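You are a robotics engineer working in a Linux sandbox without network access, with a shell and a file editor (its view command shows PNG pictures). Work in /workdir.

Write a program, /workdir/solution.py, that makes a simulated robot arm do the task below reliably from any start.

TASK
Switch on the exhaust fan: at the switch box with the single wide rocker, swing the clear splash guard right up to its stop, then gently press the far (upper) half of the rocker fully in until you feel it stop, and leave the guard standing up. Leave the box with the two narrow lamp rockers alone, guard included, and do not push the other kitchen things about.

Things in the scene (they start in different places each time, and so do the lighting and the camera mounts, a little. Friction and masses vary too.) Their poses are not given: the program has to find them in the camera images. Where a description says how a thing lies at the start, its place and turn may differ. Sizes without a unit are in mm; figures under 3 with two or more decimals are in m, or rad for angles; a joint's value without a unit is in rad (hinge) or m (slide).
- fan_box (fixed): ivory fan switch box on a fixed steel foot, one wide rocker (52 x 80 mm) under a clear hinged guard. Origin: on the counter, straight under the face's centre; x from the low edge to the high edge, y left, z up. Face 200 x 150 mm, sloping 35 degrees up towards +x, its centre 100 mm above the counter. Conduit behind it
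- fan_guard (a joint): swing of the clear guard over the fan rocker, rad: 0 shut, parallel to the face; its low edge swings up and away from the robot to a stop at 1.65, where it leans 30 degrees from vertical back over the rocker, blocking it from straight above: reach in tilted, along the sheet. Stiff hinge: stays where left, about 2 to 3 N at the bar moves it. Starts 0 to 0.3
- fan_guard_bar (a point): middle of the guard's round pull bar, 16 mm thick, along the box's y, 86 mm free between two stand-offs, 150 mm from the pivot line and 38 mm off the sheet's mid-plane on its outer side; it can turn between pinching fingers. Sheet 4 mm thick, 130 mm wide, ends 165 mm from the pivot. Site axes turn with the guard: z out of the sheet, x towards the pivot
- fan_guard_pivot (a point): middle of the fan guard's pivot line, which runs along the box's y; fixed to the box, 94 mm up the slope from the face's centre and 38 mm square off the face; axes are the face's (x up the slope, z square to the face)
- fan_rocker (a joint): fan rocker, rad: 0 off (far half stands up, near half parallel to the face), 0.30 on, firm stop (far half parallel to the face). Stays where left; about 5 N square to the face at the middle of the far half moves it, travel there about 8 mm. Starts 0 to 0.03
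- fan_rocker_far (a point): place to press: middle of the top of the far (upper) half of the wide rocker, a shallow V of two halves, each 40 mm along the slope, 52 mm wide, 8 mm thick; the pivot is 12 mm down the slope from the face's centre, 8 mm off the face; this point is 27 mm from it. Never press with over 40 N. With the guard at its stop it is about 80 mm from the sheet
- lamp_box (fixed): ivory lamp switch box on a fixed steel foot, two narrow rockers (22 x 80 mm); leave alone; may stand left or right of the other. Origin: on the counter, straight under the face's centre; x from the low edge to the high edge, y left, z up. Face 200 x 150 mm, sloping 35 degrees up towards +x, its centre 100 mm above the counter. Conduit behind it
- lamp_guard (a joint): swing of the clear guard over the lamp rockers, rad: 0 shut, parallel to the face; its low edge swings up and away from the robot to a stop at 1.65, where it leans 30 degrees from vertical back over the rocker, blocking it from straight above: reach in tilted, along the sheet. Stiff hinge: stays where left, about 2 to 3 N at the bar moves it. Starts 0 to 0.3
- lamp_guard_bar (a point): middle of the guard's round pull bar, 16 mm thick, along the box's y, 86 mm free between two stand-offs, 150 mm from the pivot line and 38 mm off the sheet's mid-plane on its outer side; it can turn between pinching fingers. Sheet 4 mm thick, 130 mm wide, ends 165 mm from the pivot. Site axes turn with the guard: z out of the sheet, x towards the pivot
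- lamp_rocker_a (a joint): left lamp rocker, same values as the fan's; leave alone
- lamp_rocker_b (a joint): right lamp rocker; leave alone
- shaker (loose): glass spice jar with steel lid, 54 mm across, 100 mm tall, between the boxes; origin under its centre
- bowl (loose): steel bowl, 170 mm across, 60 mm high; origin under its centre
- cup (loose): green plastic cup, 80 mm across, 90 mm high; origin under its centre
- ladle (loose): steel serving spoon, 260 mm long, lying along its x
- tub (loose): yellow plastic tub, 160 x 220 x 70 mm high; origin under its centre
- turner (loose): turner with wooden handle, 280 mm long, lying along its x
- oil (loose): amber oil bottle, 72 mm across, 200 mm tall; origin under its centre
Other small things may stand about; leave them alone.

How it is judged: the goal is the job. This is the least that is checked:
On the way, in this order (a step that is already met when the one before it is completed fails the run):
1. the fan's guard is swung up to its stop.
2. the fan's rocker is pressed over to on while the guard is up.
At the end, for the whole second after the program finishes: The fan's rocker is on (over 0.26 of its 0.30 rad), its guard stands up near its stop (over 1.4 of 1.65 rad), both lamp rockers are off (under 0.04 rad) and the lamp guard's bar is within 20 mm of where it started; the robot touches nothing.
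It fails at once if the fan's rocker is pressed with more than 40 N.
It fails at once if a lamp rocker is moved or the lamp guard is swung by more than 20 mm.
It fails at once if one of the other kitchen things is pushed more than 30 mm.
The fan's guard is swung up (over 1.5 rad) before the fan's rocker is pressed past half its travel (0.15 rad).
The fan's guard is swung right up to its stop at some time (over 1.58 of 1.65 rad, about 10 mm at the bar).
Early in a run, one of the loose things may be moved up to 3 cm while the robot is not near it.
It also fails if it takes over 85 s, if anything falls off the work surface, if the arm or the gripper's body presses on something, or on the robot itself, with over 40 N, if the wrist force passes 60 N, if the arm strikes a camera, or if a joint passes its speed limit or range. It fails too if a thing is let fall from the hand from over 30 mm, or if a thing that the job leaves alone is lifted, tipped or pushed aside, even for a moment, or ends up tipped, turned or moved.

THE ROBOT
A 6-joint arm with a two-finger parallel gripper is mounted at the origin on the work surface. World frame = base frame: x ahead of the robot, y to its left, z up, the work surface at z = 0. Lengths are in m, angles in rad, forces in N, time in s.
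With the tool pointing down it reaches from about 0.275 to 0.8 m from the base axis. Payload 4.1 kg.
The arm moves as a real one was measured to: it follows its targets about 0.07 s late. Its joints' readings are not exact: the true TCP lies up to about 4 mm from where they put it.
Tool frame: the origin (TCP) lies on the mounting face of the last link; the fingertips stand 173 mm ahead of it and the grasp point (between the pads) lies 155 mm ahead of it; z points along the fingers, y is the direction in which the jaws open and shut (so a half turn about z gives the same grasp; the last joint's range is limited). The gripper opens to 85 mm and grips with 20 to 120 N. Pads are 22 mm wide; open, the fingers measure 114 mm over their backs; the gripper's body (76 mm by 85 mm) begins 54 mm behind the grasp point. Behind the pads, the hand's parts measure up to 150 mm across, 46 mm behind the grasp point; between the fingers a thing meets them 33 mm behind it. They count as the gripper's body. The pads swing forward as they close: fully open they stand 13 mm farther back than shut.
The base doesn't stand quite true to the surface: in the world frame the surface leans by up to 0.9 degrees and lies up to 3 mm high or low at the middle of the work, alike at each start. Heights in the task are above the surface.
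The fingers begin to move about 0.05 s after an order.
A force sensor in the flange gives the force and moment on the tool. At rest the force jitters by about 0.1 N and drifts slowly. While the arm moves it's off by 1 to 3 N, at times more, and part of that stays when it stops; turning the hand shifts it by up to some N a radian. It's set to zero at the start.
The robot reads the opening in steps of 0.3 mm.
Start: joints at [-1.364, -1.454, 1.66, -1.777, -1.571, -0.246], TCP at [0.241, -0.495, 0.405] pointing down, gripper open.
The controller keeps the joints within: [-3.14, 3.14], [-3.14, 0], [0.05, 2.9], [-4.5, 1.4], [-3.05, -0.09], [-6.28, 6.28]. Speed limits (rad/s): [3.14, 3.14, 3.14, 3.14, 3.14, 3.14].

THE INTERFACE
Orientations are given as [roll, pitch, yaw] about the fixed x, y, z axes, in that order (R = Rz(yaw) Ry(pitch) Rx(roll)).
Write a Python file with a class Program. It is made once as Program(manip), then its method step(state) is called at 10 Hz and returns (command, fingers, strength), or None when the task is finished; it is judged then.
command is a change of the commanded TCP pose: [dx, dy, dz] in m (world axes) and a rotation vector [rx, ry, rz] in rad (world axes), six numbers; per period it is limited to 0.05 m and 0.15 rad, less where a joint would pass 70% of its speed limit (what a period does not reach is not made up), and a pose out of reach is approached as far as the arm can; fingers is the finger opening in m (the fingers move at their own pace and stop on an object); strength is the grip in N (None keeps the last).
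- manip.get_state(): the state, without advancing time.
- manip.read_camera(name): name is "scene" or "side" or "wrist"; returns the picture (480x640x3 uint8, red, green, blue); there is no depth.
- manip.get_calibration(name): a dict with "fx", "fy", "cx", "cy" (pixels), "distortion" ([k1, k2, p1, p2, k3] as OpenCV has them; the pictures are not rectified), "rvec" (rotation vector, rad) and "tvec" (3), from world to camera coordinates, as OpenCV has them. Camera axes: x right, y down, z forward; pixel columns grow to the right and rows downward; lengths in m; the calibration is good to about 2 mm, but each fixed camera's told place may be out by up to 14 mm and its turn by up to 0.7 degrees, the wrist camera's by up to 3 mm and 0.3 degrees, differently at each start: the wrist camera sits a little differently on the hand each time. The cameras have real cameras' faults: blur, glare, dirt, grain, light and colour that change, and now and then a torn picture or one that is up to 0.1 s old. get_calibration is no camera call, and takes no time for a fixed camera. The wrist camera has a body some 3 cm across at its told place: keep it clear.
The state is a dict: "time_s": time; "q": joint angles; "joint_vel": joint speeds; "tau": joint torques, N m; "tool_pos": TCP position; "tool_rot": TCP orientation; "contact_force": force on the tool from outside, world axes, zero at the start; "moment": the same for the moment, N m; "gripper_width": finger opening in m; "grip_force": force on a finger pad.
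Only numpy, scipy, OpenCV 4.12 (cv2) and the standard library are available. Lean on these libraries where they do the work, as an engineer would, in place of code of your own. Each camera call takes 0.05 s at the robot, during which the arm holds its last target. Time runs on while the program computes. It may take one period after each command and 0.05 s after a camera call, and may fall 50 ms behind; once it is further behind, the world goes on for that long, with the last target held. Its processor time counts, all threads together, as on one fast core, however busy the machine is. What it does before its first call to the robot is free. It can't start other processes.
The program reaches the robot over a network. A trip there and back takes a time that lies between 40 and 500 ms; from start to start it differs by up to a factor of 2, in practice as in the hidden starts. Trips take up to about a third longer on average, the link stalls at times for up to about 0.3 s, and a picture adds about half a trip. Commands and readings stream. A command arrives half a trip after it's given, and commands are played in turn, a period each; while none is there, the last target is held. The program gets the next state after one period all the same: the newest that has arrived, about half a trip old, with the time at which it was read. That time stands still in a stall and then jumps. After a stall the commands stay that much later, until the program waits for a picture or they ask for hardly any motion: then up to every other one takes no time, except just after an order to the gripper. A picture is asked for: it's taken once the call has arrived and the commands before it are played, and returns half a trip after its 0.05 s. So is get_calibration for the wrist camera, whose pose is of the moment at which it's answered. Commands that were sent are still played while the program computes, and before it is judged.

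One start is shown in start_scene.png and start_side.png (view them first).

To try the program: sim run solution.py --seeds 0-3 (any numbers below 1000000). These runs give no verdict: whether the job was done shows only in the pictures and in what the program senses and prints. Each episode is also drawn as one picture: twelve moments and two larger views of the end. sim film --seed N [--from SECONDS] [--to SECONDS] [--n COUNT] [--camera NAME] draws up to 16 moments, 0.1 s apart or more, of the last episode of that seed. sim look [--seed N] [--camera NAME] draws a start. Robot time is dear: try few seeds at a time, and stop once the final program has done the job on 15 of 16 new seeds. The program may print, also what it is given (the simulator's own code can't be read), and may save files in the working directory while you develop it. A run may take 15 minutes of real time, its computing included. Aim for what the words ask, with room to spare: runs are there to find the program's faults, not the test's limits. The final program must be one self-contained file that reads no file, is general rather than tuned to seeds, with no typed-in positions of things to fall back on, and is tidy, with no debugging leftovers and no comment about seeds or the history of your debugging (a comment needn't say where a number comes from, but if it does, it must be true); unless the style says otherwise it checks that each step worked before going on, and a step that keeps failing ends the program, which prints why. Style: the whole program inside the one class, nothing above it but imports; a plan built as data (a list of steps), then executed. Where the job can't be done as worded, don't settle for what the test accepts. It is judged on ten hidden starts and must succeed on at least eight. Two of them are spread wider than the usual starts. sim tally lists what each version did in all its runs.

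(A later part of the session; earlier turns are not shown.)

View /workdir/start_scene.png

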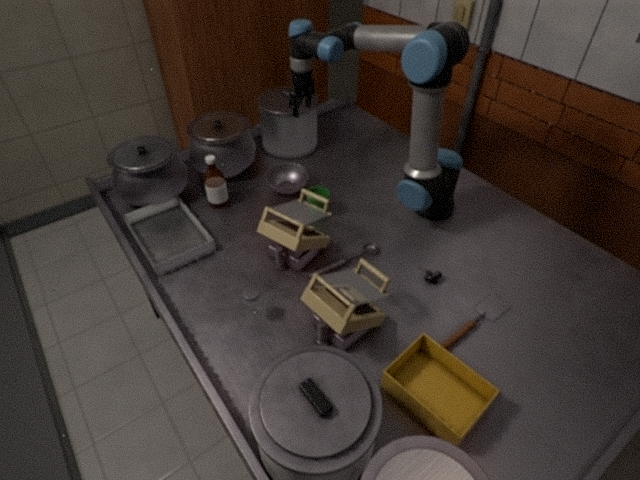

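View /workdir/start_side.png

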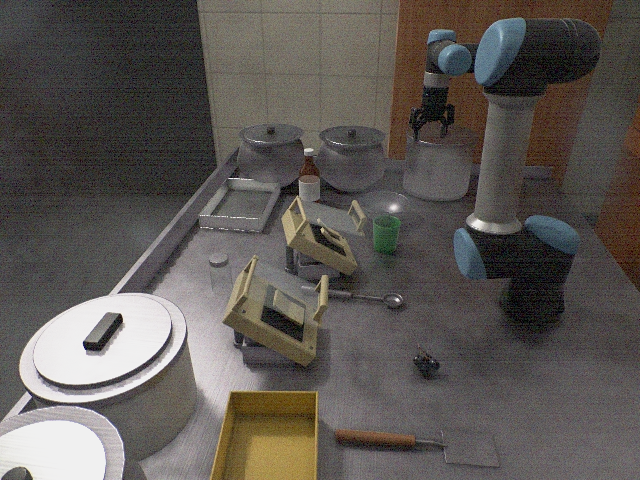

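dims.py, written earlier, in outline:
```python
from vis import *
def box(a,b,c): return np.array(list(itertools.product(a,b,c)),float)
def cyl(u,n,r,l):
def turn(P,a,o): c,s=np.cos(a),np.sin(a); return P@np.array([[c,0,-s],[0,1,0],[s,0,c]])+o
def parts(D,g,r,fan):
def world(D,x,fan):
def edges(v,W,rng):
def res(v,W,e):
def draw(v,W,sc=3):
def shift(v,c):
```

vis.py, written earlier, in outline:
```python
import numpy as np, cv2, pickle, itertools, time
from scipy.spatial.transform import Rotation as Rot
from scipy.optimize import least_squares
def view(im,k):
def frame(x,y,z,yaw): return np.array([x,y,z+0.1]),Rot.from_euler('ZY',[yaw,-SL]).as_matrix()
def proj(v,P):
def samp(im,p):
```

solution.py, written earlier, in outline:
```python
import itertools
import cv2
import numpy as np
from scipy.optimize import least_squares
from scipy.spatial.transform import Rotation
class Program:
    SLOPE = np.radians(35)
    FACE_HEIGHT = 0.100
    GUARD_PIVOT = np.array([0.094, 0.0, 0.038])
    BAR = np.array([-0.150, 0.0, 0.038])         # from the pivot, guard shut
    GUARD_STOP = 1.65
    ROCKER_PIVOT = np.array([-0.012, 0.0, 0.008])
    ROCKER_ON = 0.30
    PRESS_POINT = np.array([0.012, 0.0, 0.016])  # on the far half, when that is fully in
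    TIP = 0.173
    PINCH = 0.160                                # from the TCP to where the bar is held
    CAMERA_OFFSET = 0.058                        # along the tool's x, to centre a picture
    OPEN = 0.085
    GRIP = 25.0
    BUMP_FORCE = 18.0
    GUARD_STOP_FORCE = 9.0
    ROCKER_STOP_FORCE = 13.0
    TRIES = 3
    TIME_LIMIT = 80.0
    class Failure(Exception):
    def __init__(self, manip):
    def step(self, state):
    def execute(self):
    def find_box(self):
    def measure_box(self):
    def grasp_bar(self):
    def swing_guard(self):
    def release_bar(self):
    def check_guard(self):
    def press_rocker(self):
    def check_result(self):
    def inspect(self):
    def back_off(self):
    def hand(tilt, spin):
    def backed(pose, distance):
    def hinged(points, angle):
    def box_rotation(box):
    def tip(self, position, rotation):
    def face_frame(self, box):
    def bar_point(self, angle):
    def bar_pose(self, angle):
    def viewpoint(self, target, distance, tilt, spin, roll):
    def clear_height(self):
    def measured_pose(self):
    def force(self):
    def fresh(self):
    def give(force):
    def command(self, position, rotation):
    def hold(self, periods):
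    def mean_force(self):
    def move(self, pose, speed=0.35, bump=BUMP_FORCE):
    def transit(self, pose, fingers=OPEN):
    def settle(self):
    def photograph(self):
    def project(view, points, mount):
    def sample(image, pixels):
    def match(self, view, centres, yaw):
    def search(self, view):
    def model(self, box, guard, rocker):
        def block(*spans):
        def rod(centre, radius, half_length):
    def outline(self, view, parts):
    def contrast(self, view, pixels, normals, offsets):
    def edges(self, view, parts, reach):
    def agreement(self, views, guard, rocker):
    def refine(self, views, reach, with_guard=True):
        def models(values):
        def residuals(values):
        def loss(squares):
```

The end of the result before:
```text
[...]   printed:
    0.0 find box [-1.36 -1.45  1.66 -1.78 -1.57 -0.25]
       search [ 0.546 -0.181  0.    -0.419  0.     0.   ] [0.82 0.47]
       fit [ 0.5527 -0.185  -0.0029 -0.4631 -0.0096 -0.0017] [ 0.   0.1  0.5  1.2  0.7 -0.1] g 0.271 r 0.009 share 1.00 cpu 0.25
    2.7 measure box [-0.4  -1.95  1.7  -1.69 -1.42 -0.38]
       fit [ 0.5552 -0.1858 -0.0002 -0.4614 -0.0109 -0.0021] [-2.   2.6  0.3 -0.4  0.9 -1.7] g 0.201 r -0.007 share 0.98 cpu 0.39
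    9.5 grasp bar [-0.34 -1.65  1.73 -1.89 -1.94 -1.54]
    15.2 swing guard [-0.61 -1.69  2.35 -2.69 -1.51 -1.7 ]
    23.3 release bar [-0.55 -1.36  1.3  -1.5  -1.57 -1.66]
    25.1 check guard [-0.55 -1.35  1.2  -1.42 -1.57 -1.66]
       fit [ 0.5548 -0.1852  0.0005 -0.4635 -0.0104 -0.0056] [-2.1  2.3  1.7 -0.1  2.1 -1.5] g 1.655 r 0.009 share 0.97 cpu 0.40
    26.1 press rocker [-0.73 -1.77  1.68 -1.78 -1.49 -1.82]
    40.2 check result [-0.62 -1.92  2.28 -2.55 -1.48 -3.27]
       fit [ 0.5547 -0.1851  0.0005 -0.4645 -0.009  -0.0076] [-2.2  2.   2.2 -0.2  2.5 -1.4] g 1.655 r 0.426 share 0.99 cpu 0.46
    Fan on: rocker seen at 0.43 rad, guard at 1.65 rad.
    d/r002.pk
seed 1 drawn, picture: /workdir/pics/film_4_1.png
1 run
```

```bash
cd /workdir; cat > ana.py <<'E'
import sys,pickle,numpy as np,cv2
from scipy.spatial.transform import Rotation as Rot
from solution import Program
from dims import draw
from vis import view
np.set_printoptions(precision=1,suppress=True,linewidth=200)
log,pics,fits=pickle.load(open(sys.argv[1],'rb')); P=Program(None)
for cur,st,p,z,g in log:
    if cur in sys.argv[2:]:
        Rt=Rot.from_euler('xyz',st['tool_rot']).as_matrix()
        P.box=fits[-1][1]; o,A=P.face_frame(P.box); tip=st['tool_pos']+Rt[:,2]*.173
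        print(cur[:5],'%.2f g%.3f w%.1f gf%.0f'%(st['time_s'],g,st['gripper_width']*1e3,st['grip_force']),'Ftool',(st['contact_force']-z)@Rt,'lag',(p-st['tool_pos'])@Rt*1e3,'tip',(tip-o)@A*1e3)
ims=[]
from dims import shift
for i,(c,im,k) in enumerate(pics):
    f=[f for f in fits if f[0]>i]
    if not f: continue
    f=f[0]; ims.append(draw(shift(view(im,k),f[2]),P.model(f[1],f[3],f[4])))
    ims[-1]=np.vstack([ims[-1],cv2.resize(im[...,::-1],(480,360))])
cv2.imwrite('m.png',np.hstack(ims))
E
python3 ana.py d/r002.pk "grasp bar" "swing guard" "release bar" "press rocker" | tail -n +30
```

View /workdir/m.png

View /workdir/pics/film_4_1.png

```text
grasp 13.44 g0.201 w46.1 gf0 Ftool [-0.1 -0.4 -0.3] lag [-0.  -0.  17.3] tip [-44.1  -1.1 112.9]
grasp 13.55 g0.201 w46.1 gf0 Ftool [ 0.5 -0.1 -0.2] lag [ 0.  -0.  14.9] tip [-44.8  -1.1 108. ]
grasp 13.64 g0.201 w46.1 gf0 Ftool [ 0.1 -0.2  0.2] lag [ 0.  -0.  12.5] tip [-45.4  -1.1 104.1]
grasp 13.75 g0.201 w46.1 gf0 Ftool [ 0.4 -0.  -0.2] lag [0.  0.  8.8] tip [-46.1  -1.   99.9]
grasp 13.84 g0.201 w46.1 gf0 Ftool [ 0.2 -0.5  0.4] lag [0.  0.  5.7] tip [-46.6  -1.   96.8]
grasp 13.95 g0.201 w46.1 gf0 Ftool [ 0.  -0.6 -0.1] lag [0.  0.  2.8] tip [-47.   -1.   93.9]
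grasp 14.05 g0.201 w46.1 gf0 Ftool [ 0.3  0.1 -0.2] lag [0. 0. 1.] tip [-47.3  -1.   92.1]
grasp 14.14 g0.201 w46.1 gf0 Ftool [ 0.  -0.4 -0.6] lag [0.  0.  0.2] tip [-47.4  -1.   91.4]
grasp 14.22 g0.201 w40.1 gf0 Ftool [ 0.3 -0.1  0.1] lag [ 0.  0. -0.] tip [-47.4  -1.   91.2]
grasp 14.28 g0.201 w30.3 gf0 Ftool [ 0.5 -0.1 -0.5] lag [-0.  0. -0.] tip [-47.4  -1.   91.2]
grasp 14.41 g0.201 w15.1 gf30 Ftool [-0.3 -3.1 -1.5] lag [-0.   0.2 -0.2] tip [-47.8  -1.   91.1]
grasp 14.48 g0.201 w15.1 gf30 Ftool [-0.1 -4.1 -1.5] lag [-0.   0.2 -0.2] tip [-47.8  -1.   91.1]
grasp 14.64 g0.201 w15.1 gf30 Ftool [-0.  -3.9 -1.8] lag [-0.   0.1 -0.2] tip [-47.8  -1.   91.1]
grasp 14.74 g0.201 w15.1 gf30 Ftool [-0.4 -3.7 -1.9] lag [-0.   0.1 -0.2] tip [-47.8  -0.9  91.1]
grasp 14.84 g0.201 w15.1 gf30 Ftool [-0.1 -3.5 -1.7] lag [-0.   0.1 -0.2] tip [-47.8  -1.   91.1]
grasp 14.95 g0.201 w15.1 gf30 Ftool [-0.1 -3.  -0.9] lag [-0.   0.1 -0.2] tip [-47.8  -1.   91.1]
grasp 15.04 g0.201 w15.1 gf30 Ftool [ 0.  -2.5 -0.4] lag [-0.   0.1 -0.2] tip [-47.8  -1.   91.1]
grasp 15.15 g0.201 w15.1 gf30 Ftool [-0.3 -2.4  0.3] lag [-0.   0.1 -0.2] tip [-47.8  -1.   91.1]
swing 15.22 g0.206 w15.1 gf30 Ftool [-0.1 -2.   0.2] lag [-0.   0.6 -0.9] tip [-47.8  -1.   91.1]
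swing 15.31 g0.216 w15.1 gf30 Ftool [-0.  -1.9  0.5] lag [-0.   1.6 -2.4] tip [-47.8  -1.   91.1]
swing 15.43 g0.231 w15.1 gf30 Ftool [-0.2 -1.7  0.1] lag [-0.   3.1 -4.6] tip [-47.8  -1.   91.1]
swing 15.53 g0.251 w15.1 gf30 Ftool [-0.1 -2.1  0.5] lag [-0.   5.1 -7.5] tip [-47.8  -1.   91.1]
swing 15.60 g0.276 w15.1 gf29 Ftool [-0.5 -1.4  2.3] lag [ -0.    7.6 -10.9] tip [-47.8  -1.   91.3]
swing 15.73 g0.306 w15.1 gf29 Ftool [ 0.3 -1.6  3.1] lag [  0.    9.9 -13.9] tip [-47.3  -1.   92.5]
swing 15.84 g0.336 w15.1 gf29 Ftool [-0.3 -1.1  4.4] lag [  0.   11.8 -16.1] tip [-46.4  -1.   94.4]
swing 15.93 g0.366 w15.1 gf29 Ftool [ 0.2 -0.8  4.7] lag [  0.   13.6 -17.9] tip [-45.3  -1.   96.7]
swing 16.02 g0.396 w15.1 gf29 Ftool [0.1 0.3 5.9] lag [  0.   15.4 -19.7] tip [-44.2  -1.   99. ]
swing 16.14 g0.426 w15.1 gf29 Ftool [ 0.2 -0.7  6.8] lag [ -0.   15.4 -19.1] tip [-41.8  -1.  103.4]
swing 16.22 g0.456 w15.1 gf29 Ftool [ 0.3 -1.4  5.8] lag [ -0.   16.6 -20. ] tip [-40.2  -1.  106.4]
swing 16.34 g0.486 w15.1 gf29 Ftool [ 0.5 -2.1  5.7] lag [ -0.   16.2 -18.8] tip [-37.2  -1.  111.3]
swing 16.41 g0.516 w15.1 gf29 Ftool [ 0.6 -3.1  4.9] lag [ -0.   17.8 -20. ] tip [-35.6  -1.  113.8]
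swing 16.54 g0.546 w15.1 gf29 Ftool [ 0.9 -4.7  4.1] lag [ -0.1  17.1 -18.5] tip [-32.2  -1.  118.8]
swing 16.63 g0.576 w15.1 gf29 Ftool [ 1.4 -6.   3.9] lag [ -0.1  17.8 -18.7] tip [-29.8  -1.  122.1]
swing 16.75 g0.606 w15.1 gf29 Ftool [ 1.1 -7.9  2. ] lag [ -0.1  17.5 -17.9] tip [-26.5  -1.  126.3]
swing 16.83 g0.636 w15.1 gf29 Ftool [ 1.3 -9.4  2.1] lag [ -0.1  18.4 -18.5] tip [-24.2  -1.  129.2]
swing 16.95 g0.666 w15.1 gf29 Ftool [  0.6 -11.5  -0.1] lag [ -0.1  17.9 -17.8] tip [-20.7  -1.  133.1]
swing 17.05 g0.696 w15.1 gf29 Ftool [  1.3 -13.   -1.6] lag [ -0.1  18.1 -17.8] tip [-17.6  -1.1 136.4]
swing 17.08 g0.726 w15.1 gf29 Ftool [  0.8 -13.8  -1.6] lag [ -0.1  20.9 -20.3] tip [-16.6  -1.1 137.5]
swing 17.23 g0.756 w15.1 gf29 Ftool [  1.3 -14.6  -3. ] lag [ -0.2  19.  -18.3] tip [-11.7  -1.1 142.3]
swing 17.35 g0.786 w15.1 gf28 Ftool [  1.5 -13.2  -1.1] lag [ -0.2  18.6 -17.5] tip [ -7.7  -1.1 146.1]
swing 17.43 g0.816 w15.1 gf28 Ftool [  1.4 -11.7  -0.9] lag [ -0.2  19.9 -18.1] tip [ -5.   -1.1 148.4]
swing 17.52 g0.846 w15.1 gf28 Ftool [ 1.9 -8.3  0.7] lag [ -0.2  20.7 -17.9] tip [ -1.7  -1.1 151.2]
swing 17.63 g0.876 w15.1 gf27 Ftool [ 2.3 -4.1  3.9] lag [ -0.1  20.5 -16.7] tip [  2.6  -1.1 154.7]
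swing 17.72 g0.906 w15.1 gf27 Ftool [ 3.3 -1.7  5.7] lag [ -0.1  21.7 -16.8] tip [  5.8  -1.1 157. ]
swing 17.84 g0.936 w15.1 gf27 Ftool [3.3 1.5 7.9] lag [ -0.1  21.2 -15.3] tip [ 10.5  -1.2 160.3]
swing 17.95 g0.966 w15.1 gf27 Ftool [2.8 0.3 7.8] lag [ -0.1  21.3 -14.6] tip [ 14.7  -1.2 162.9]
swing 18.01 g0.996 w15.1 gf27 Ftool [ 2.8 -1.1  6.2] lag [ -0.1  23.6 -15.6] tip [ 17.   -1.2 164.2]
swing 18.14 g1.026 w15.1 gf27 Ftool [ 2.2 -4.1  2.8] lag [ -0.2  22.4 -14.2] tip [ 22.3  -1.2 167.1]
swing 18.25 g1.056 w15.1 gf27 Ftool [ 2.4 -9.1 -2.8] lag [ -0.2  22.2 -13.7] tip [ 26.7  -1.2 169.2]
swing 18.35 g1.086 w15.1 gf28 Ftool [  2.3 -14.2  -8.1] lag [ -0.2  22.2 -13.7] tip [ 30.8  -1.2 171.1]
swing 18.45 g1.116 w15.1 gf28 Ftool [  1.7 -18.4 -11.4] lag [ -0.2  22.1 -13.8] tip [ 35.1  -1.2 172.9]
swing 18.54 g1.146 w15.1 gf28 Ftool [  1.8 -19.8 -14.6] lag [ -0.3  22.5 -14. ] tip [ 39.   -1.2 174.5]
swing 18.58 g1.176 w15.1 gf28 Ftool [  1.9 -19.8 -14.2] lag [ -0.3  25.4 -15.7] tip [ 40.9  -1.2 175.2]
swing 18.73 g1.206 w15.1 gf28 Ftool [  1.3 -15.6 -11.4] lag [ -0.3  23.4 -14.3] tip [ 47.1  -1.3 177.4]
swing 18.85 g1.236 w15.1 gf27 Ftool [ 2.6 -8.6 -4.3] lag [ -0.2  22.5 -13.1] tip [ 52.5  -1.3 179.3]
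swing 18.95 g1.266 w15.1 gf26 Ftool [ 2.3 -4.4  1.8] lag [ -0.2  22.9 -12.5] tip [ 56.9  -1.3 180.6]
swing 19.05 g1.296 w15.1 gf26 Ftool [ 2.8 -0.9  6.6] lag [ -0.2  23.4 -11.8] tip [ 61.2  -1.3 181.8]
swing 19.12 g1.326 w15.1 gf25 Ftool [2.3 1.  9.4] lag [ -0.1  25.7 -11.9] tip [ 64.1  -1.3 182.5]
swing 19.24 g1.356 w15.1 gf25 Ftool [ 2.8  2.3 10.3] lag [ -0.1  24.9 -10.5] tip [ 69.5  -1.3 183.5]
swing 19.35 g1.386 w15.1 gf25 Ftool [ 2.7 -0.1  7.5] lag [-0.1 24.8 -9.7] tip [ 74.4  -1.4 184.2]
swing 19.42 g1.416 w15.1 gf26 Ftool [ 2.1 -2.3  3.8] lag [-0.1 26.9 -9.9] tip [ 77.5  -1.4 184.5]
swing 19.55 g1.446 w15.1 gf26 Ftool [ 2.1 -7.1 -3.1] lag [-0.2 25.2 -8.7] tip [ 83.7  -1.4 185. ]
swing 19.65 g1.476 w15.1 gf27 Ftool [  1.6 -10.9  -9.6] lag [-0.2 25.2 -8.5] tip [ 88.4  -1.4 185.2]
swing 19.74 g1.505 w15.1 gf27 Ftool [  0.7 -12.4 -13.9] lag [-0.2 25.4 -8.5] tip [ 92.7  -1.4 185.2]
swing 19.84 g1.528 w15.1 gf27 Ftool [  0.8 -12.8 -15.9] lag [-0.2 24.1 -8.1] tip [ 97.4  -1.4 185.2]
swing 19.91 g1.546 w15.1 gf27 Ftool [  1.4 -13.3 -16.8] lag [-0.2 23.7 -8.1] tip [100.5  -1.4 185.1]
swing 20.05 g1.561 w15.1 gf27 Ftool [  0.7 -12.2 -15.3] lag [-0.2 18.4 -6.6] tip [107.   -1.5 184.8]
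swing 20.15 g1.573 w15.1 gf26 Ftool [  0.9  -9.9 -11.7] lag [-0.2 15.  -5.6] tip [111.4  -1.5 184.5]
swing 20.22 g1.582 w15.1 gf26 Ftool [ 1.1 -8.4 -8.8] lag [-0.2 13.5 -5.3] tip [114.   -1.5 184.3]
swing 20.28 g1.590 w15.1 gf26 Ftool [ 1.  -7.  -6.4] lag [-0.2 12.  -4.9] tip [116.2  -1.5 184.1]
swing 20.44 g1.596 w15.1 gf25 Ftool [ 1.5 -3.5  0.2] lag [-0.1  8.  -3.4] tip [120.2  -1.5 183.7]
swing 20.55 g1.601 w15.1 gf25 Ftool [ 0.8 -2.   3.1] lag [-0.1  6.2 -2.7] tip [122.2  -1.5 183.5]
swing 20.63 g1.605 w15.1 gf24 Ftool [ 0.4 -0.7  5.6] lag [-0.1  5.4 -2.3] tip [123.5  -1.5 183.3]
swing 20.75 g1.609 w15.1 gf25 Ftool [ 0.3 -1.1  6.1] lag [-0.1  4.3 -1.8] tip [124.9  -1.5 183.1]
swing 20.84 g1.613 w15.1 gf25 Ftool [ 0.4 -0.9  6.3] lag [-0.1  3.9 -1.6] tip [125.8  -1.5 182.9]
swing 20.93 g1.617 w15.1 gf25 Ftool [ 0.6 -1.2  5.4] lag [-0.1  3.8 -1.4] tip [126.5  -1.5 182.7]
swing 21.02 g1.621 w15.1 gf25 Ftool [ 0.4 -1.5  4.8] lag [-0.1  3.8 -1.4] tip [127.1  -1.5 182.6]
swing 21.13 g1.625 w15.1 gf25 Ftool [ 0.6 -1.9  3.9] lag [-0.1  3.7 -1.3] tip [127.8  -1.5 182.4]
swing 21.24 g1.629 w15.1 gf25 Ftool [ 0.7 -2.   2.1] lag [-0.1  3.7 -1.2] tip [128.5  -1.5 182.2]
swing 21.34 g1.633 w15.1 gf25 Ftool [ 0.7 -3.3  1.5] lag [-0.1  3.7 -1.2] tip [129.1  -1.5 182.1]
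swing 21.45 g1.637 w15.1 gf25 Ftool [ 0.6 -3.5  0.2] lag [-0.1  3.6 -1.1] tip [129.7  -1.5 181.9]
swing 21.55 g1.641 w15.1 gf25 Ftool [ 1.2 -4.  -1.3] lag [-0.1  3.6 -1.1] tip [130.3  -1.5 181.7]
swing 21.62 g1.645 w15.1 gf25 Ftool [ 0.7 -3.9 -0.6] lag [-0.1  3.9 -1.1] tip [130.7  -1.5 181.7]
swing 21.73 g1.649 w15.1 gf25 Ftool [ 0.4 -3.6 -1.6] lag [-0.1  3.8 -1.1] tip [131.4  -1.5 181.5]
swing 21.85 g1.650 w15.1 gf25 Ftool [ 0.8 -3.9 -1.4] lag [-0.1  3.7 -1. ] tip [132.1  -1.5 181.3]
swing 21.94 g1.650 w15.1 gf25 Ftool [ 0.2 -4.1 -1.5] lag [-0.1  3.7 -1. ] tip [132.7  -1.5 181.2]
swing 22.03 g1.650 w15.1 gf25 Ftool [ 0.7 -4.4 -1.3] lag [-0.1  3.8 -0.9] tip [133.2  -1.5 181. ]
swing 22.09 g1.650 w15.1 gf25 Ftool [ 0.6 -4.2 -1.7] lag [-0.1  4.2 -1. ] tip [133.6  -1.5 180.9]
swing 22.25 g1.650 w15.1 gf25 Ftool [ 0.6 -4.5 -3.4] lag [-0.1  3.7 -0.9] tip [134.5  -1.5 180.7]
swing 22.35 g1.650 w15.1 gf25 Ftool [ 0.3 -4.2 -3.2] lag [-0.1  3.7 -0.9] tip [135.1  -1.5 180.5]
swing 22.43 g1.650 w15.1 gf25 Ftool [ 0.2 -4.5 -3.2] lag [-0.1  3.8 -0.9] tip [135.6  -1.5 180.4]
swing 22.55 g1.650 w15.1 gf25 Ftool [ 0.3 -4.9 -3.8] lag [-0.1  3.7 -0.9] tip [136.3  -1.5 180.2]
swing 22.64 g1.650 w15.1 gf25 Ftool [ 0.2 -5.  -3.8] lag [-0.1  3.8 -1. ] tip [136.8  -1.5 180. ]
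swing 22.73 g1.650 w15.1 gf25 Ftool [ 0.2 -4.6 -3.1] lag [-0.1  3.8 -1. ] tip [137.3  -1.5 179.9]
swing 22.85 g1.650 w15.1 gf25 Ftool [ 0.4 -4.1 -3.6] lag [-0.1  3.7 -1. ] tip [138.   -1.6 179.7]
swing 22.95 g1.650 w15.1 gf25 Ftool [ 1.1 -4.2 -3.2] lag [-0.1  3.7 -0.9] tip [138.6  -1.6 179.6]
swing 23.02 g1.650 w15.1 gf25 Ftool [ 1.  -4.5 -3.5] lag [-0.1  3.9 -1. ] tip [139.   -1.6 179.4]
swing 23.14 g1.650 w15.1 gf25 Ftool [  0.4 -11.9  -2.7] lag [-0.1  3.1 -0.9] tip [139.3  -1.6 179.4]
swing 23.23 g1.650 w15.1 gf25 Ftool [  0.  -15.6  -2.3] lag [-0.1  2.6 -0.9] tip [139.5  -1.5 179.3]
relea 23.33 g1.650 w15.1 gf25 Ftool [ -0.6 -21.8  -2.3] lag [-0.1  2.  -0.8] tip [139.7  -1.5 179.3]
relea 23.45 g1.650 w15.1 gf26 Ftool [ -0.7 -27.6  -1.7] lag [-0.1  1.3 -0.7] tip [139.9  -1.5 179.2]
relea 23.54 g1.650 w15.1 gf26 Ftool [ -1.  -28.4  -1.9] lag [-0.2  1.1 -0.7] tip [139.9  -1.5 179.2]
relea 23.65 g1.650 w15.1 gf26 Ftool [ -1.3 -28.1  -1.5] lag [-0.2  1.1 -0.7] tip [139.9  -1.5 179.2]
relea 23.75 g1.650 w24.7 gf0 Ftool [ 0.   1.5 -1.2] lag [-0.1  0.2 -0.2] tip [141.7  -1.6 178.6]
relea 23.82 g1.650 w27.0 gf0 Ftool [ 0.1  2.1 -0.8] lag [-0.  0.  0.] tip [142.2  -1.6 178.5]
relea 23.94 g1.650 w27.0 gf0 Ftool [ 0.3  2.  -0.5] lag [-0.   0.  -0.9] tip [142.1  -1.6 178.5]
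relea 24.03 g1.650 w27.0 gf0 Ftool [ 0.1  1.8 -0.7] lag [-0.   0.  -3.5] tip [142.1  -1.6 178.4]
relea 24.12 g1.650 w27.0 gf0 Ftool [-0.1  1.7 -1. ] lag [-0.   0.  -7.3] tip [142.1  -1.6 178.4]
relea 24.25 g1.650 w27.0 gf0 Ftool [ 0.1  1.5 -0.7] lag [ -0.   0. -12.] tip [142.1  -1.6 178.4]
relea 24.35 g1.650 w27.0 gf0 Ftool [-0.3  1.5 -1.1] lag [  0.   -0.  -16.7] tip [142.5  -1.6 178.9]
relea 24.41 g1.650 w27.0 gf0 Ftool [0.3 1.4 0.1] lag [ -0.   -0.  -21.2] tip [143.   -1.6 179.7]
relea 24.49 g1.650 w27.0 gf0 Ftool [ 0.7  2.  -0. ] lag [ -0.   -0.  -24.2] tip [144.4  -1.6 181.5]
relea 24.64 g1.650 w27.0 gf0 Ftool [0.3 2.1 0.1] lag [  0.   -0.  -22.7] tip [148.   -1.7 186.5]
relea 24.69 g1.650 w27.0 gf0 Ftool [ 0.5  1.5 -0.2] lag [ -0.   -0.  -24.1] tip [149.4  -1.7 188.5]
relea 24.78 g1.650 w27.0 gf0 Ftool [0.7 1.4 0. ] lag [  0.   -0.  -21.9] tip [152.2  -1.7 192.4]
relea 24.93 g1.650 w27.0 gf0 Ftool [ 0.5  1.9 -0.2] lag [  0.   -0.  -14.7] tip [156.9  -1.8 198.9]
press 26.14 g1.655 w84.9 gf0 Ftool [-0.3  0.4  0.4] lag [ 0.4 -0.6  0.5] tip [105.2 -60.2 274.3]
press 27.42 g1.655 w84.9 gf0 Ftool [0.  0.6 0.5] lag [ 1.7 -2.8  0.6] tip [105.2 -60.2 274. ]
press 27.52 g1.655 w84.9 gf0 Ftool [0.  0.6 0.2] lag [ 3.6 -6.1  1.2] tip [105.2 -60.2 274. ]
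press 27.63 g1.655 w81.6 gf0 Ftool [0.2 0.7 0.2] lag [  6.1 -10.3   2. ] tip [105.1 -60.2 273.9]
press 27.73 g1.655 w68.1 gf0 Ftool [-0.1  0.6 -0.1] lag [  8.9 -14.5   2.8] tip [104.5 -60.  273.9]
press 27.79 g1.655 w59.9 gf0 Ftool [ 0.1  0.8 -0.8] lag [ 12.3 -19.1   3.6] tip [103.8 -59.8 273.9]
press 27.93 g1.655 w38.2 gf0 Ftool [ 0.1  0.2 -0.3] lag [ 15.1 -20.2   3.6] tip [101.1 -58.9 273.9]
press 28.03 g1.655 w22.4 gf0 Ftool [ 0.1  0.2 -0. ] lag [ 18.5 -21.4   3.6] tip [ 98.6 -57.9 273.9]
press 28.12 g1.655 w7.9 gf0 Ftool [-0.2 -0.1 -0.1] lag [ 22.1 -22.    3.5] tip [ 96.  -56.5 273.8]
press 28.23 g1.655 w0.0 gf0 Ftool [-0.8 -0.6  0.6] lag [ 25.7 -21.5   3.1] tip [ 93.1 -54.7 273.9]
press 28.33 g1.655 w0.0 gf0 Ftool [-0.9 -1.4  0.7] lag [ 29.2 -20.2   2.5] tip [ 90.3 -52.7 273.9]
press 28.42 g1.655 w0.0 gf0 Ftool [-0.4 -2.9  0.2] lag [ 32.5 -18.4   1.9] tip [ 87.6 -50.3 273.9]
press 28.50 g1.655 w0.0 gf0 Ftool [ 0.3 -2.3  0.3] lag [ 35.2 -15.8   1.3] tip [ 84.9 -47.5 274. ]
press 28.62 g1.655 w0.0 gf0 Ftool [ 0.6 -4.8  0.7] lag [34.  -9.7  0.1] tip [ 80.8 -42.5 274.2]
press 28.73 g1.655 w0.0 gf0 Ftool [ 1.4 -5.1  0.3] lag [32.5 -5.  -0.7] tip [ 77.3 -37.5 274.5]
press 28.82 g1.655 w0.0 gf0 Ftool [ 2.6 -5.3  0.4] lag [31.  -1.5 -1.2] tip [ 74.4 -32.9 274.9]
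press 28.89 g1.655 w0.0 gf0 Ftool [ 1.7 -5.4  0.1] lag [30.5  0.8 -1.5] tip [ 72.3 -29.4 275.2]
press 28.98 g1.655 w0.0 gf0 Ftool [ 2.4 -5.6 -0.1] lag [27.4  3.2 -1.7] tip [ 69.7 -24.9 275.5]
press 29.07 g1.655 w0.0 gf0 Ftool [ 3.4 -5.7  0.6] lag [22.6  4.8 -1.7] tip [ 66.9 -20.  276. ]
press 29.23 g1.655 w0.0 gf0 Ftool [ 5.4 -6.8 -0.1] lag [12.6  4.6 -1.2] tip [ 62.4 -12.2 276.8]
press 29.32 g1.655 w0.0 gf0 Ftool [ 5.1 -8.2  0.6] lag [14.2  2.8  9. ] tip [ 60.   -7.9 277.3]
press 29.42 g1.655 w0.0 gf0 Ftool [ 5.1 -6.5  0.4] lag [25.8  1.2 30.8] tip [ 58.2  -4.8 277.6]
press 29.52 g1.655 w0.0 gf0 Ftool [ 5.2 -6.6  0.2] lag [38.6  0.5 52.4] tip [ 56.9  -2.4 278. ]
press 29.62 g1.655 w0.0 gf0 Ftool [ 4.1 -7.1 -1.4] lag [44.3  0.4 61.7] tip [ 56.   -1.3 277.7]
press 29.73 g1.655 w0.0 gf0 Ftool [ 3.9 -6.5 -2.6] lag [38.7  0.4 54.8] tip [ 50.6  -1.1 269.9]
press 29.83 g1.655 w0.0 gf0 Ftool [ 5.3 -6.5 -0.4] lag [24.   0.3 37. ] tip [ 35.9  -0.9 249.2]
press 29.91 g1.655 w0.0 gf0 Ftool [ 5.5 -7.1  1. ] lag [12.5  0.1 25.4] tip [ 24.3  -0.7 233. ]
press 30.00 g1.655 w0.0 gf0 Ftool [ 5.3 -6.4  0.9] lag [ 2.9  0.  18.4] tip [ 14.4  -0.6 219.9]
press 30.09 g1.655 w0.0 gf0 Ftool [ 5.7 -6.9 -0.2] lag [-0.1  0.  21.2] tip [ 11.5  -0.5 215.3]
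press 30.18 g1.655 w0.0 gf0 Ftool [ 5.7 -6.4 -0.6] lag [-0.  -0.  28.3] tip [ 11.7  -0.5 214. ]
press 30.31 g1.655 w0.0 gf0 Ftool [ 5.9 -6.9 -0.6] lag [ 0.  -0.  33.1] tip [ 11.8  -0.5 209.2]
press 30.39 g1.655 w0.0 gf0 Ftool [ 5.7 -6.  -0.5] lag [ 0.  -0.  38.9] tip [ 11.9  -0.5 204.7]
press 30.50 g1.655 w0.0 gf0 Ftool [ 5.1 -6.3 -0.2] lag [ 0.  -0.  42.5] tip [ 11.9  -0.5 197.4]
press 30.63 g1.655 w0.0 gf0 Ftool [ 5.  -7.1 -0.2] lag [ 0.1 -0.  42.9] tip [ 11.9  -0.5 186.4]
press 30.72 g1.655 w0.0 gf0 Ftool [ 5.6 -6.3 -0.6] lag [ 0.   0.  46.8] tip [ 11.9  -0.5 178.6]
press 30.82 g1.655 w0.0 gf0 Ftool [ 5.  -7.4 -0.1] lag [ 0.1  0.  48.4] tip [ 11.9  -0.4 168.5]
press 30.93 g1.655 w0.0 gf0 Ftool [ 5.2 -6.8  0.1] lag [ 0.1  0.  47.4] tip [ 11.9  -0.4 155.9]
press 31.01 g1.655 w0.0 gf0 Ftool [ 5.7 -7.   0.1] lag [ 0.1  0.  50.4] tip [ 11.9  -0.4 147.5]
press 31.11 g1.655 w0.0 gf0 Ftool [ 5.7 -6.4  0.1] lag [ 0.1  0.  49.7] tip [ 12.   -0.4 135.9]
press 31.19 g1.655 w0.0 gf0 Ftool [ 5.3 -6.2 -0.1] lag [ 0.1  0.  50.3] tip [ 12.   -0.4 126.2]
press 31.32 g1.655 w0.0 gf0 Ftool [ 6.2 -6.6 -0.2] lag [ 0.   0.  44.2] tip [ 12.   -0.3 110.6]
press 31.43 g1.655 w0.0 gf0 Ftool [ 5.1 -7.  -1. ] lag [ 0.   0.  40.4] tip [12.  -0.3 98.2]
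press 31.53 g1.655 w0.0 gf0 Ftool [ 5.7 -6.6  0. ] lag [ 0.   0.  36.8] tip [12.  -0.3 87.3]
press 31.59 g1.655 w0.0 gf0 Ftool [ 5.7 -6.5 -0.2] lag [ 0.   0.  36.8] tip [12.  -0.3 81.1]
press 31.72 g1.655 w0.0 gf0 Ftool [ 5.7 -7.2 -0.4] lag [ 0.  0. 29.] tip [12.  -0.2 68.8]
press 31.83 g1.655 w0.0 gf0 Ftool [ 5.3 -6.3 -0.5] lag [-0.   0.  21.7] tip [12.  -0.2 58.7]
press 31.91 g1.655 w0.0 gf0 Ftool [ 5.5 -6.1  0.2] lag [-0.  0. 17.] tip [12.  -0.2 53. ]
press 32.02 g1.655 w0.0 gf0 Ftool [ 5.6 -6.8  0.5] lag [-0.   0.   9.5] tip [12.  -0.2 45.5]
press 32.13 g1.655 w0.0 gf0 Ftool [ 5.6 -7.2  0.2] lag [-0.   0.   4.3] tip [12.  -0.2 40.3]
press 32.20 g1.655 w0.0 gf0 Ftool [ 5.7 -7.2 -0.1] lag [-0.   0.   2.2] tip [12.  -0.2 38.1]
press 32.33 g1.655 w0.0 gf0 Ftool [ 5.3 -6.8 -0. ] lag [-0.   0.   0.1] tip [12.  -0.2 36.1]
press 32.42 g1.655 w0.0 gf0 Ftool [ 5.5 -6.6 -0.3] lag [-0.  0. -0.] tip [12.  -0.2 35.9]
press 32.52 g1.655 w0.0 gf0 Ftool [ 5.2 -6.5 -0.5] lag [-0. -0. -0.] tip [12.  -0.1 36. ]
press 32.62 g1.655 w0.0 gf0 Ftool [ 0.5 -0.1 -0.2] lag [-0.  -0.   0.6] tip [12.  -0.1 36. ]
press 32.73 g1.655 w0.0 gf0 Ftool [ 0.3 -0.1 -0.3] lag [-0.  -0.   1.2] tip [12.  -0.1 36. ]
press 32.83 g1.655 w0.0 gf0 Ftool [ 0.5 -0.1 -0.2] lag [-0.  -0.   1.8] tip [12.  -0.1 36. ]
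press 32.92 g1.655 w0.0 gf0 Ftool [-0.3 -0.2 -0.4] lag [-0.  -0.   2.4] tip [12.  -0.1 36. ]
press 32.99 g1.655 w0.0 gf0 Ftool [ 0.4  0.  -0.7] lag [ 0.  -0.   2.7] tip [12.1 -0.1 35.7]
press 33.12 g1.655 w0.0 gf0 Ftool [ 0.6 -0.4 -0.3] lag [-0.  -0.   2.5] tip [12.  -0.1 34.9]
press 33.21 g1.655 w0.0 gf0 Ftool [ 0.1 -0.1 -0.3] lag [-0.   0.   2.6] tip [12.  -0.1 34.4]
press 33.31 g1.655 w0.0 gf0 Ftool [-0.2 -0.6 -0.2] lag [-0.  -0.   2.7] tip [12.  -0.1 33.9]
press 33.42 g1.655 w0.0 gf0 Ftool [ 0.4 -0.4  0. ] lag [-0.  -0.   2.7] tip [12.  -0.1 33.3]
press 33.52 g1.655 w0.0 gf0 Ftool [ 0.7  0.  -0.4] lag [-0.  -0.   2.7] tip [12.  -0.1 32.6]
press 33.62 g1.655 w0.0 gf0 Ftool [ 0.3 -0.4 -0.2] lag [-0.  -0.   2.7] tip [12.  -0.1 32.1]
press 33.71 g1.655 w0.0 gf0 Ftool [0.5 0.1 0.1] lag [-0.  -0.   2.8] tip [12.  -0.1 31.5]
press 33.82 g1.655 w0.0 gf0 Ftool [0.3 0.  0.1] lag [-0.  -0.   2.7] tip [12.  -0.1 30.9]
press 33.91 g1.655 w0.0 gf0 Ftool [ 0.3 -0.4 -0.1] lag [-0.   0.   2.8] tip [12.  -0.1 30.3]
press 34.01 g1.655 w0.0 gf0 Ftool [ 0.1 -0.5  0.5] lag [-0.  -0.   2.8] tip [12.  -0.1 29.7]
press 34.09 g1.655 w0.0 gf0 Ftool [-0.  -0.5  0.1] lag [-0.  -0.   2.9] tip [12.  -0.1 29.2]
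press 34.23 g1.655 w0.0 gf0 Ftool [ 0.1 -0.4  0.1] lag [-0.  -0.   2.6] tip [12.  -0.1 28.4]
press 34.31 g1.655 w0.0 gf0 Ftool [ 0.2 -0.6  0.1] lag [-0.  -0.   2.8] tip [12.  -0.1 27.9]
press 34.42 g1.655 w0.0 gf0 Ftool [ 0.4 -0.3 -0.2] lag [-0.  -0.   2.7] tip [12.  -0.1 27.3]
press 34.53 g1.655 w0.0 gf2 Ftool [ 0.2 -0.3 -4. ] lag [ 0.1 -0.   2.7] tip [12.2 -0.1 26.7]
press 34.62 g1.655 w-0.0 gf2 Ftool [-0.7 -0.1 -5.2] lag [ 0.2 -0.   2.9] tip [12.4 -0.1 26.3]
press 34.73 g1.655 w-0.0 gf2 Ftool [-1.7 -0.3 -4.9] lag [ 0.3 -0.   2.9] tip [12.6 -0.1 25.7]
press 34.83 g1.655 w-0.0 gf2 Ftool [-2.5 -0.2 -4.8] lag [ 0.4 -0.   3. ] tip [12.8 -0.1 25.2]
press 34.92 g1.655 w-0.0 gf2 Ftool [-3.7 -0.2 -5.7] lag [ 0.5 -0.   3.2] tip [12.9 -0.1 24.7]
press 35.02 g1.655 w-0.0 gf2 Ftool [-3.9 -0.4 -5.9] lag [0.6 0.  3.2] tip [13.1 -0.2 24.2]
press 35.12 g1.655 w-0.0 gf2 Ftool [-4.   0.2 -5.9] lag [0.6 0.  3.2] tip [13.1 -0.2 23.6]
press 35.20 g1.655 w-0.0 gf2 Ftool [-4.2 -0.  -5.9] lag [0.6 0.  2.9] tip [13.1 -0.2 23.1]
press 35.33 g1.655 w-0.0 gf2 Ftool [-4.3 -0.4 -5.9] lag [0.6 0.  2.3] tip [13.1 -0.2 22.3]
press 35.41 g1.655 w-0.0 gf3 Ftool [-4.5 -0.1 -5.7] lag [0.6 0.  2.1] tip [13.1 -0.2 21.9]
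press 35.53 g1.655 w-0.0 gf3 Ftool [-4.6 -0.6 -5.6] lag [0.6 0.  1.6] tip [13.1 -0.2 21.1]
press 35.62 g1.655 w-0.0 gf3 Ftool [-4.3 -0.  -5.8] lag [0.6 0.  1.4] tip [13.1 -0.2 20.8]
press 35.73 g1.655 w-0.0 gf3 Ftool [-4.5 -0.2 -5.6] lag [0.6 0.  1.4] tip [13.2 -0.2 20.6]
press 35.83 g1.655 w-0.0 gf3 Ftool [-4.4  0.  -6. ] lag [0.6 0.  1.4] tip [13.2 -0.2 20.4]
press 35.92 g1.655 w-0.0 gf3 Ftool [-4.5 -0.1 -6.1] lag [0.6 0.  1.4] tip [13.2 -0.2 20.2]
press 36.02 g1.655 w-0.0 gf3 Ftool [-4.5 -0.2 -6.1] lag [0.6 0.  1.4] tip [13.2 -0.2 20. ]
press 36.11 g1.655 w-0.0 gf3 Ftool [-4.6 -0.4 -5.7] lag [0.6 0.  1.5] tip [13.2 -0.2 19.9]
press 36.23 g1.655 w-0.0 gf3 Ftool [-4.4 -0.3 -5.6] lag [0.6 0.  1.4] tip [13.2 -0.2 19.6]
press 36.33 g1.655 w-0.0 gf3 Ftool [-4.8 -0.5 -6. ] lag [0.6 0.  1.4] tip [13.2 -0.2 19.4]
press 36.40 g1.655 w-0.0 gf3 Ftool [-4.8 -0.3 -6. ] lag [0.6 0.  1.5] tip [13.2 -0.2 19.3]
press 36.52 g1.655 w-0.0 gf3 Ftool [-4.8 -0.2 -5.7] lag [0.6 0.  1.5] tip [13.2 -0.2 19. ]
press 36.59 g1.655 w-0.0 gf3 Ftool [-4.5 -0.4 -5.2] lag [0.6 0.  1.5] tip [13.2 -0.2 18.9]
press 36.73 g1.655 w-0.0 gf3 Ftool [-4.9 -0.4 -5.6] lag [0.6 0.  1.4] tip [13.2 -0.2 18.6]
press 36.83 g1.655 w-0.0 gf3 Ftool [-5.  -0.3 -5.5] lag [0.7 0.  1.5] tip [13.2 -0.2 18.4]
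press 36.92 g1.655 w-0.0 gf3 Ftool [-4.9 -0.8 -5.6] lag [0.7 0.  1.5] tip [13.2 -0.2 18.3]
press 37.03 g1.655 w-0.0 gf3 Ftool [-5.6 -0.4 -5.4] lag [0.7 0.  1.5] tip [13.3 -0.2 18. ]
press 37.08 g1.655 w-0.0 gf3 Ftool [-5.3 -0.6 -5.7] lag [0.7 0.  1.6] tip [13.3 -0.2 17.9]
press 37.17 g1.655 w-0.0 gf3 Ftool [-5.5 -0.2 -5.6] lag [0.7 0.  1.6] tip [13.3 -0.2 17.8]
press 37.33 g1.655 w-0.0 gf3 Ftool [-5.5 -0.1 -5.4] lag [0.7 0.  1.5] tip [13.3 -0.2 17.5]
press 37.38 g1.655 w-0.0 gf3 Ftool [-5.6  0.  -5.2] lag [0.7 0.  1.6] tip [13.3 -0.2 17.4]
press 37.52 g1.655 w-0.0 gf3 Ftool [-5.9  0.1 -5.9] lag [0.7 0.  1.5] tip [13.4 -0.2 17.1]
press 37.60 g1.655 w-0.0 gf4 Ftool [-6.   0.  -6.8] lag [0.8 0.  1.6] tip [13.4 -0.2 17. ]
press 37.70 g1.655 w-0.0 gf5 Ftool [ -4.8  -0.2 -10.6] lag [0.8 0.  1.7] tip [13.5 -0.2 16.8]
press 37.81 g1.655 w0.0 gf8 Ftool [ -3.3  -0.  -15.7] lag [ 0.8 -0.   1.5] tip [13.5 -0.1 16.7]
press 37.92 g1.655 w0.0 gf11 Ftool [ -1.   -0.4 -21.2] lag [ 0.8 -0.   1.1] tip [13.5 -0.1 16.6]
press 38.02 g1.655 w0.0 gf13 Ftool [  0.5  -0.8 -25.5] lag [ 0.8 -0.   0.7] tip [13.6 -0.1 16.5]
press 38.12 g1.655 w0.0 gf15 Ftool [  1.7  -1.  -29.9] lag [ 0.8 -0.1 -0.7] tip [13.6 -0.1 16.4]
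press 38.23 g1.655 w0.0 gf16 Ftool [  2.5  -0.5 -30.8] lag [ 0.8 -0.1 -4.5] tip [13.6 -0.1 16.4]
press 38.29 g1.655 w0.0 gf13 Ftool [  0.7  -0.6 -25.9] lag [  0.7  -0.1 -10.5] tip [13.6 -0.1 16.4]
press 38.38 g1.655 w0.0 gf10 Ftool [ -2.   -0.5 -19. ] lag [  0.7  -0.  -18.3] tip [13.6 -0.2 16.5]
press 38.53 g1.655 w-0.0 gf0 Ftool [-0.   0.2  0.7] lag [  0.3   0.  -27.4] tip [12.7 -0.2 17.1]
press 38.63 g1.655 w0.0 gf0 Ftool [-0.2  0.3  1.2] lag [ -0.    0.  -35.9] tip [12.  -0.1 19.6]
press 38.73 g1.655 w0.0 gf0 Ftool [-0.2  0.1  0.7] lag [ -0.    0.  -42.9] tip [12.  -0.1 24.7]
press 38.81 g1.655 w0.0 gf0 Ftool [-0.5 -0.   1. ] lag [ -0.    0.  -50.8] tip [12.  -0.1 30. ]
press 38.92 g1.655 w0.0 gf0 Ftool [ 0.4 -0.3  1. ] lag [ -0.    0.  -55.2] tip [11.9 -0.2 39.4]
press 38.92 g1.655 w0.0 gf0 Ftool [ 0.4 -0.3  1. ] lag [ -0.    0.  -69.3] tip [11.9 -0.2 39.4]
press 38.92 g1.655 w0.0 gf0 Ftool [ 0.4 -0.3  1. ] lag [ -0.    0.  -83.6] tip [11.9 -0.2 39.4]
press 39.23 g1.655 w0.0 gf0 Ftool [ 0.5 -0.1  0.6] lag [  0.1  -0.1 -69.3] tip [12.4 -0.2 67.9]
press 39.33 g1.655 w0.0 gf0 Ftool [0.8 0.2 2.5] lag [ -0.    0.  -81.8] tip [11.8 -0.3 69.1]
press 39.42 g1.655 w0.0 gf0 Ftool [ 1.  -0.1  1.2] lag [  0.    0.1 -84.8] tip [11.7 -0.3 79.3]
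press 39.52 g1.655 w0.0 gf0 Ftool [0.2 0.  0.9] lag [  0.1   0.  -83.1] tip [11.9 -0.3 93.1]
press 39.62 g1.655 w0.0 gf0 Ftool [-0.2 -0.2  0.7] lag [  0.1   0.  -80. ] tip [ 12.   -0.3 107.3]
press 39.73 g1.655 w0.0 gf0 Ftool [0.6 0.8 0.8] lag [  0.1   0.  -74.1] tip [ 12.   -0.3 122.8]
press 39.83 g1.655 w0.0 gf0 Ftool [ 0.6 -0.4  0.4] lag [  0.1   0.  -69.1] tip [ 12.   -0.4 135.8]
press 39.85 g1.655 w0.0 gf0 Ftool [ 0.6 -0.5  0.3] lag [  0.1   0.  -71.6] tip [ 12.   -0.4 139.3]
press 40.02 g1.655 w0.0 gf0 Ftool [-0.1 -0.6  1.1] lag [  0.1   0.  -51.9] tip [ 11.9  -0.4 162.8]
press 40.08 g1.655 w0.0 gf0 Ftool [ 0.3 -1.3  1. ] lag [  0.1   0.  -45.9] tip [ 11.9  -0.4 170. ]
```

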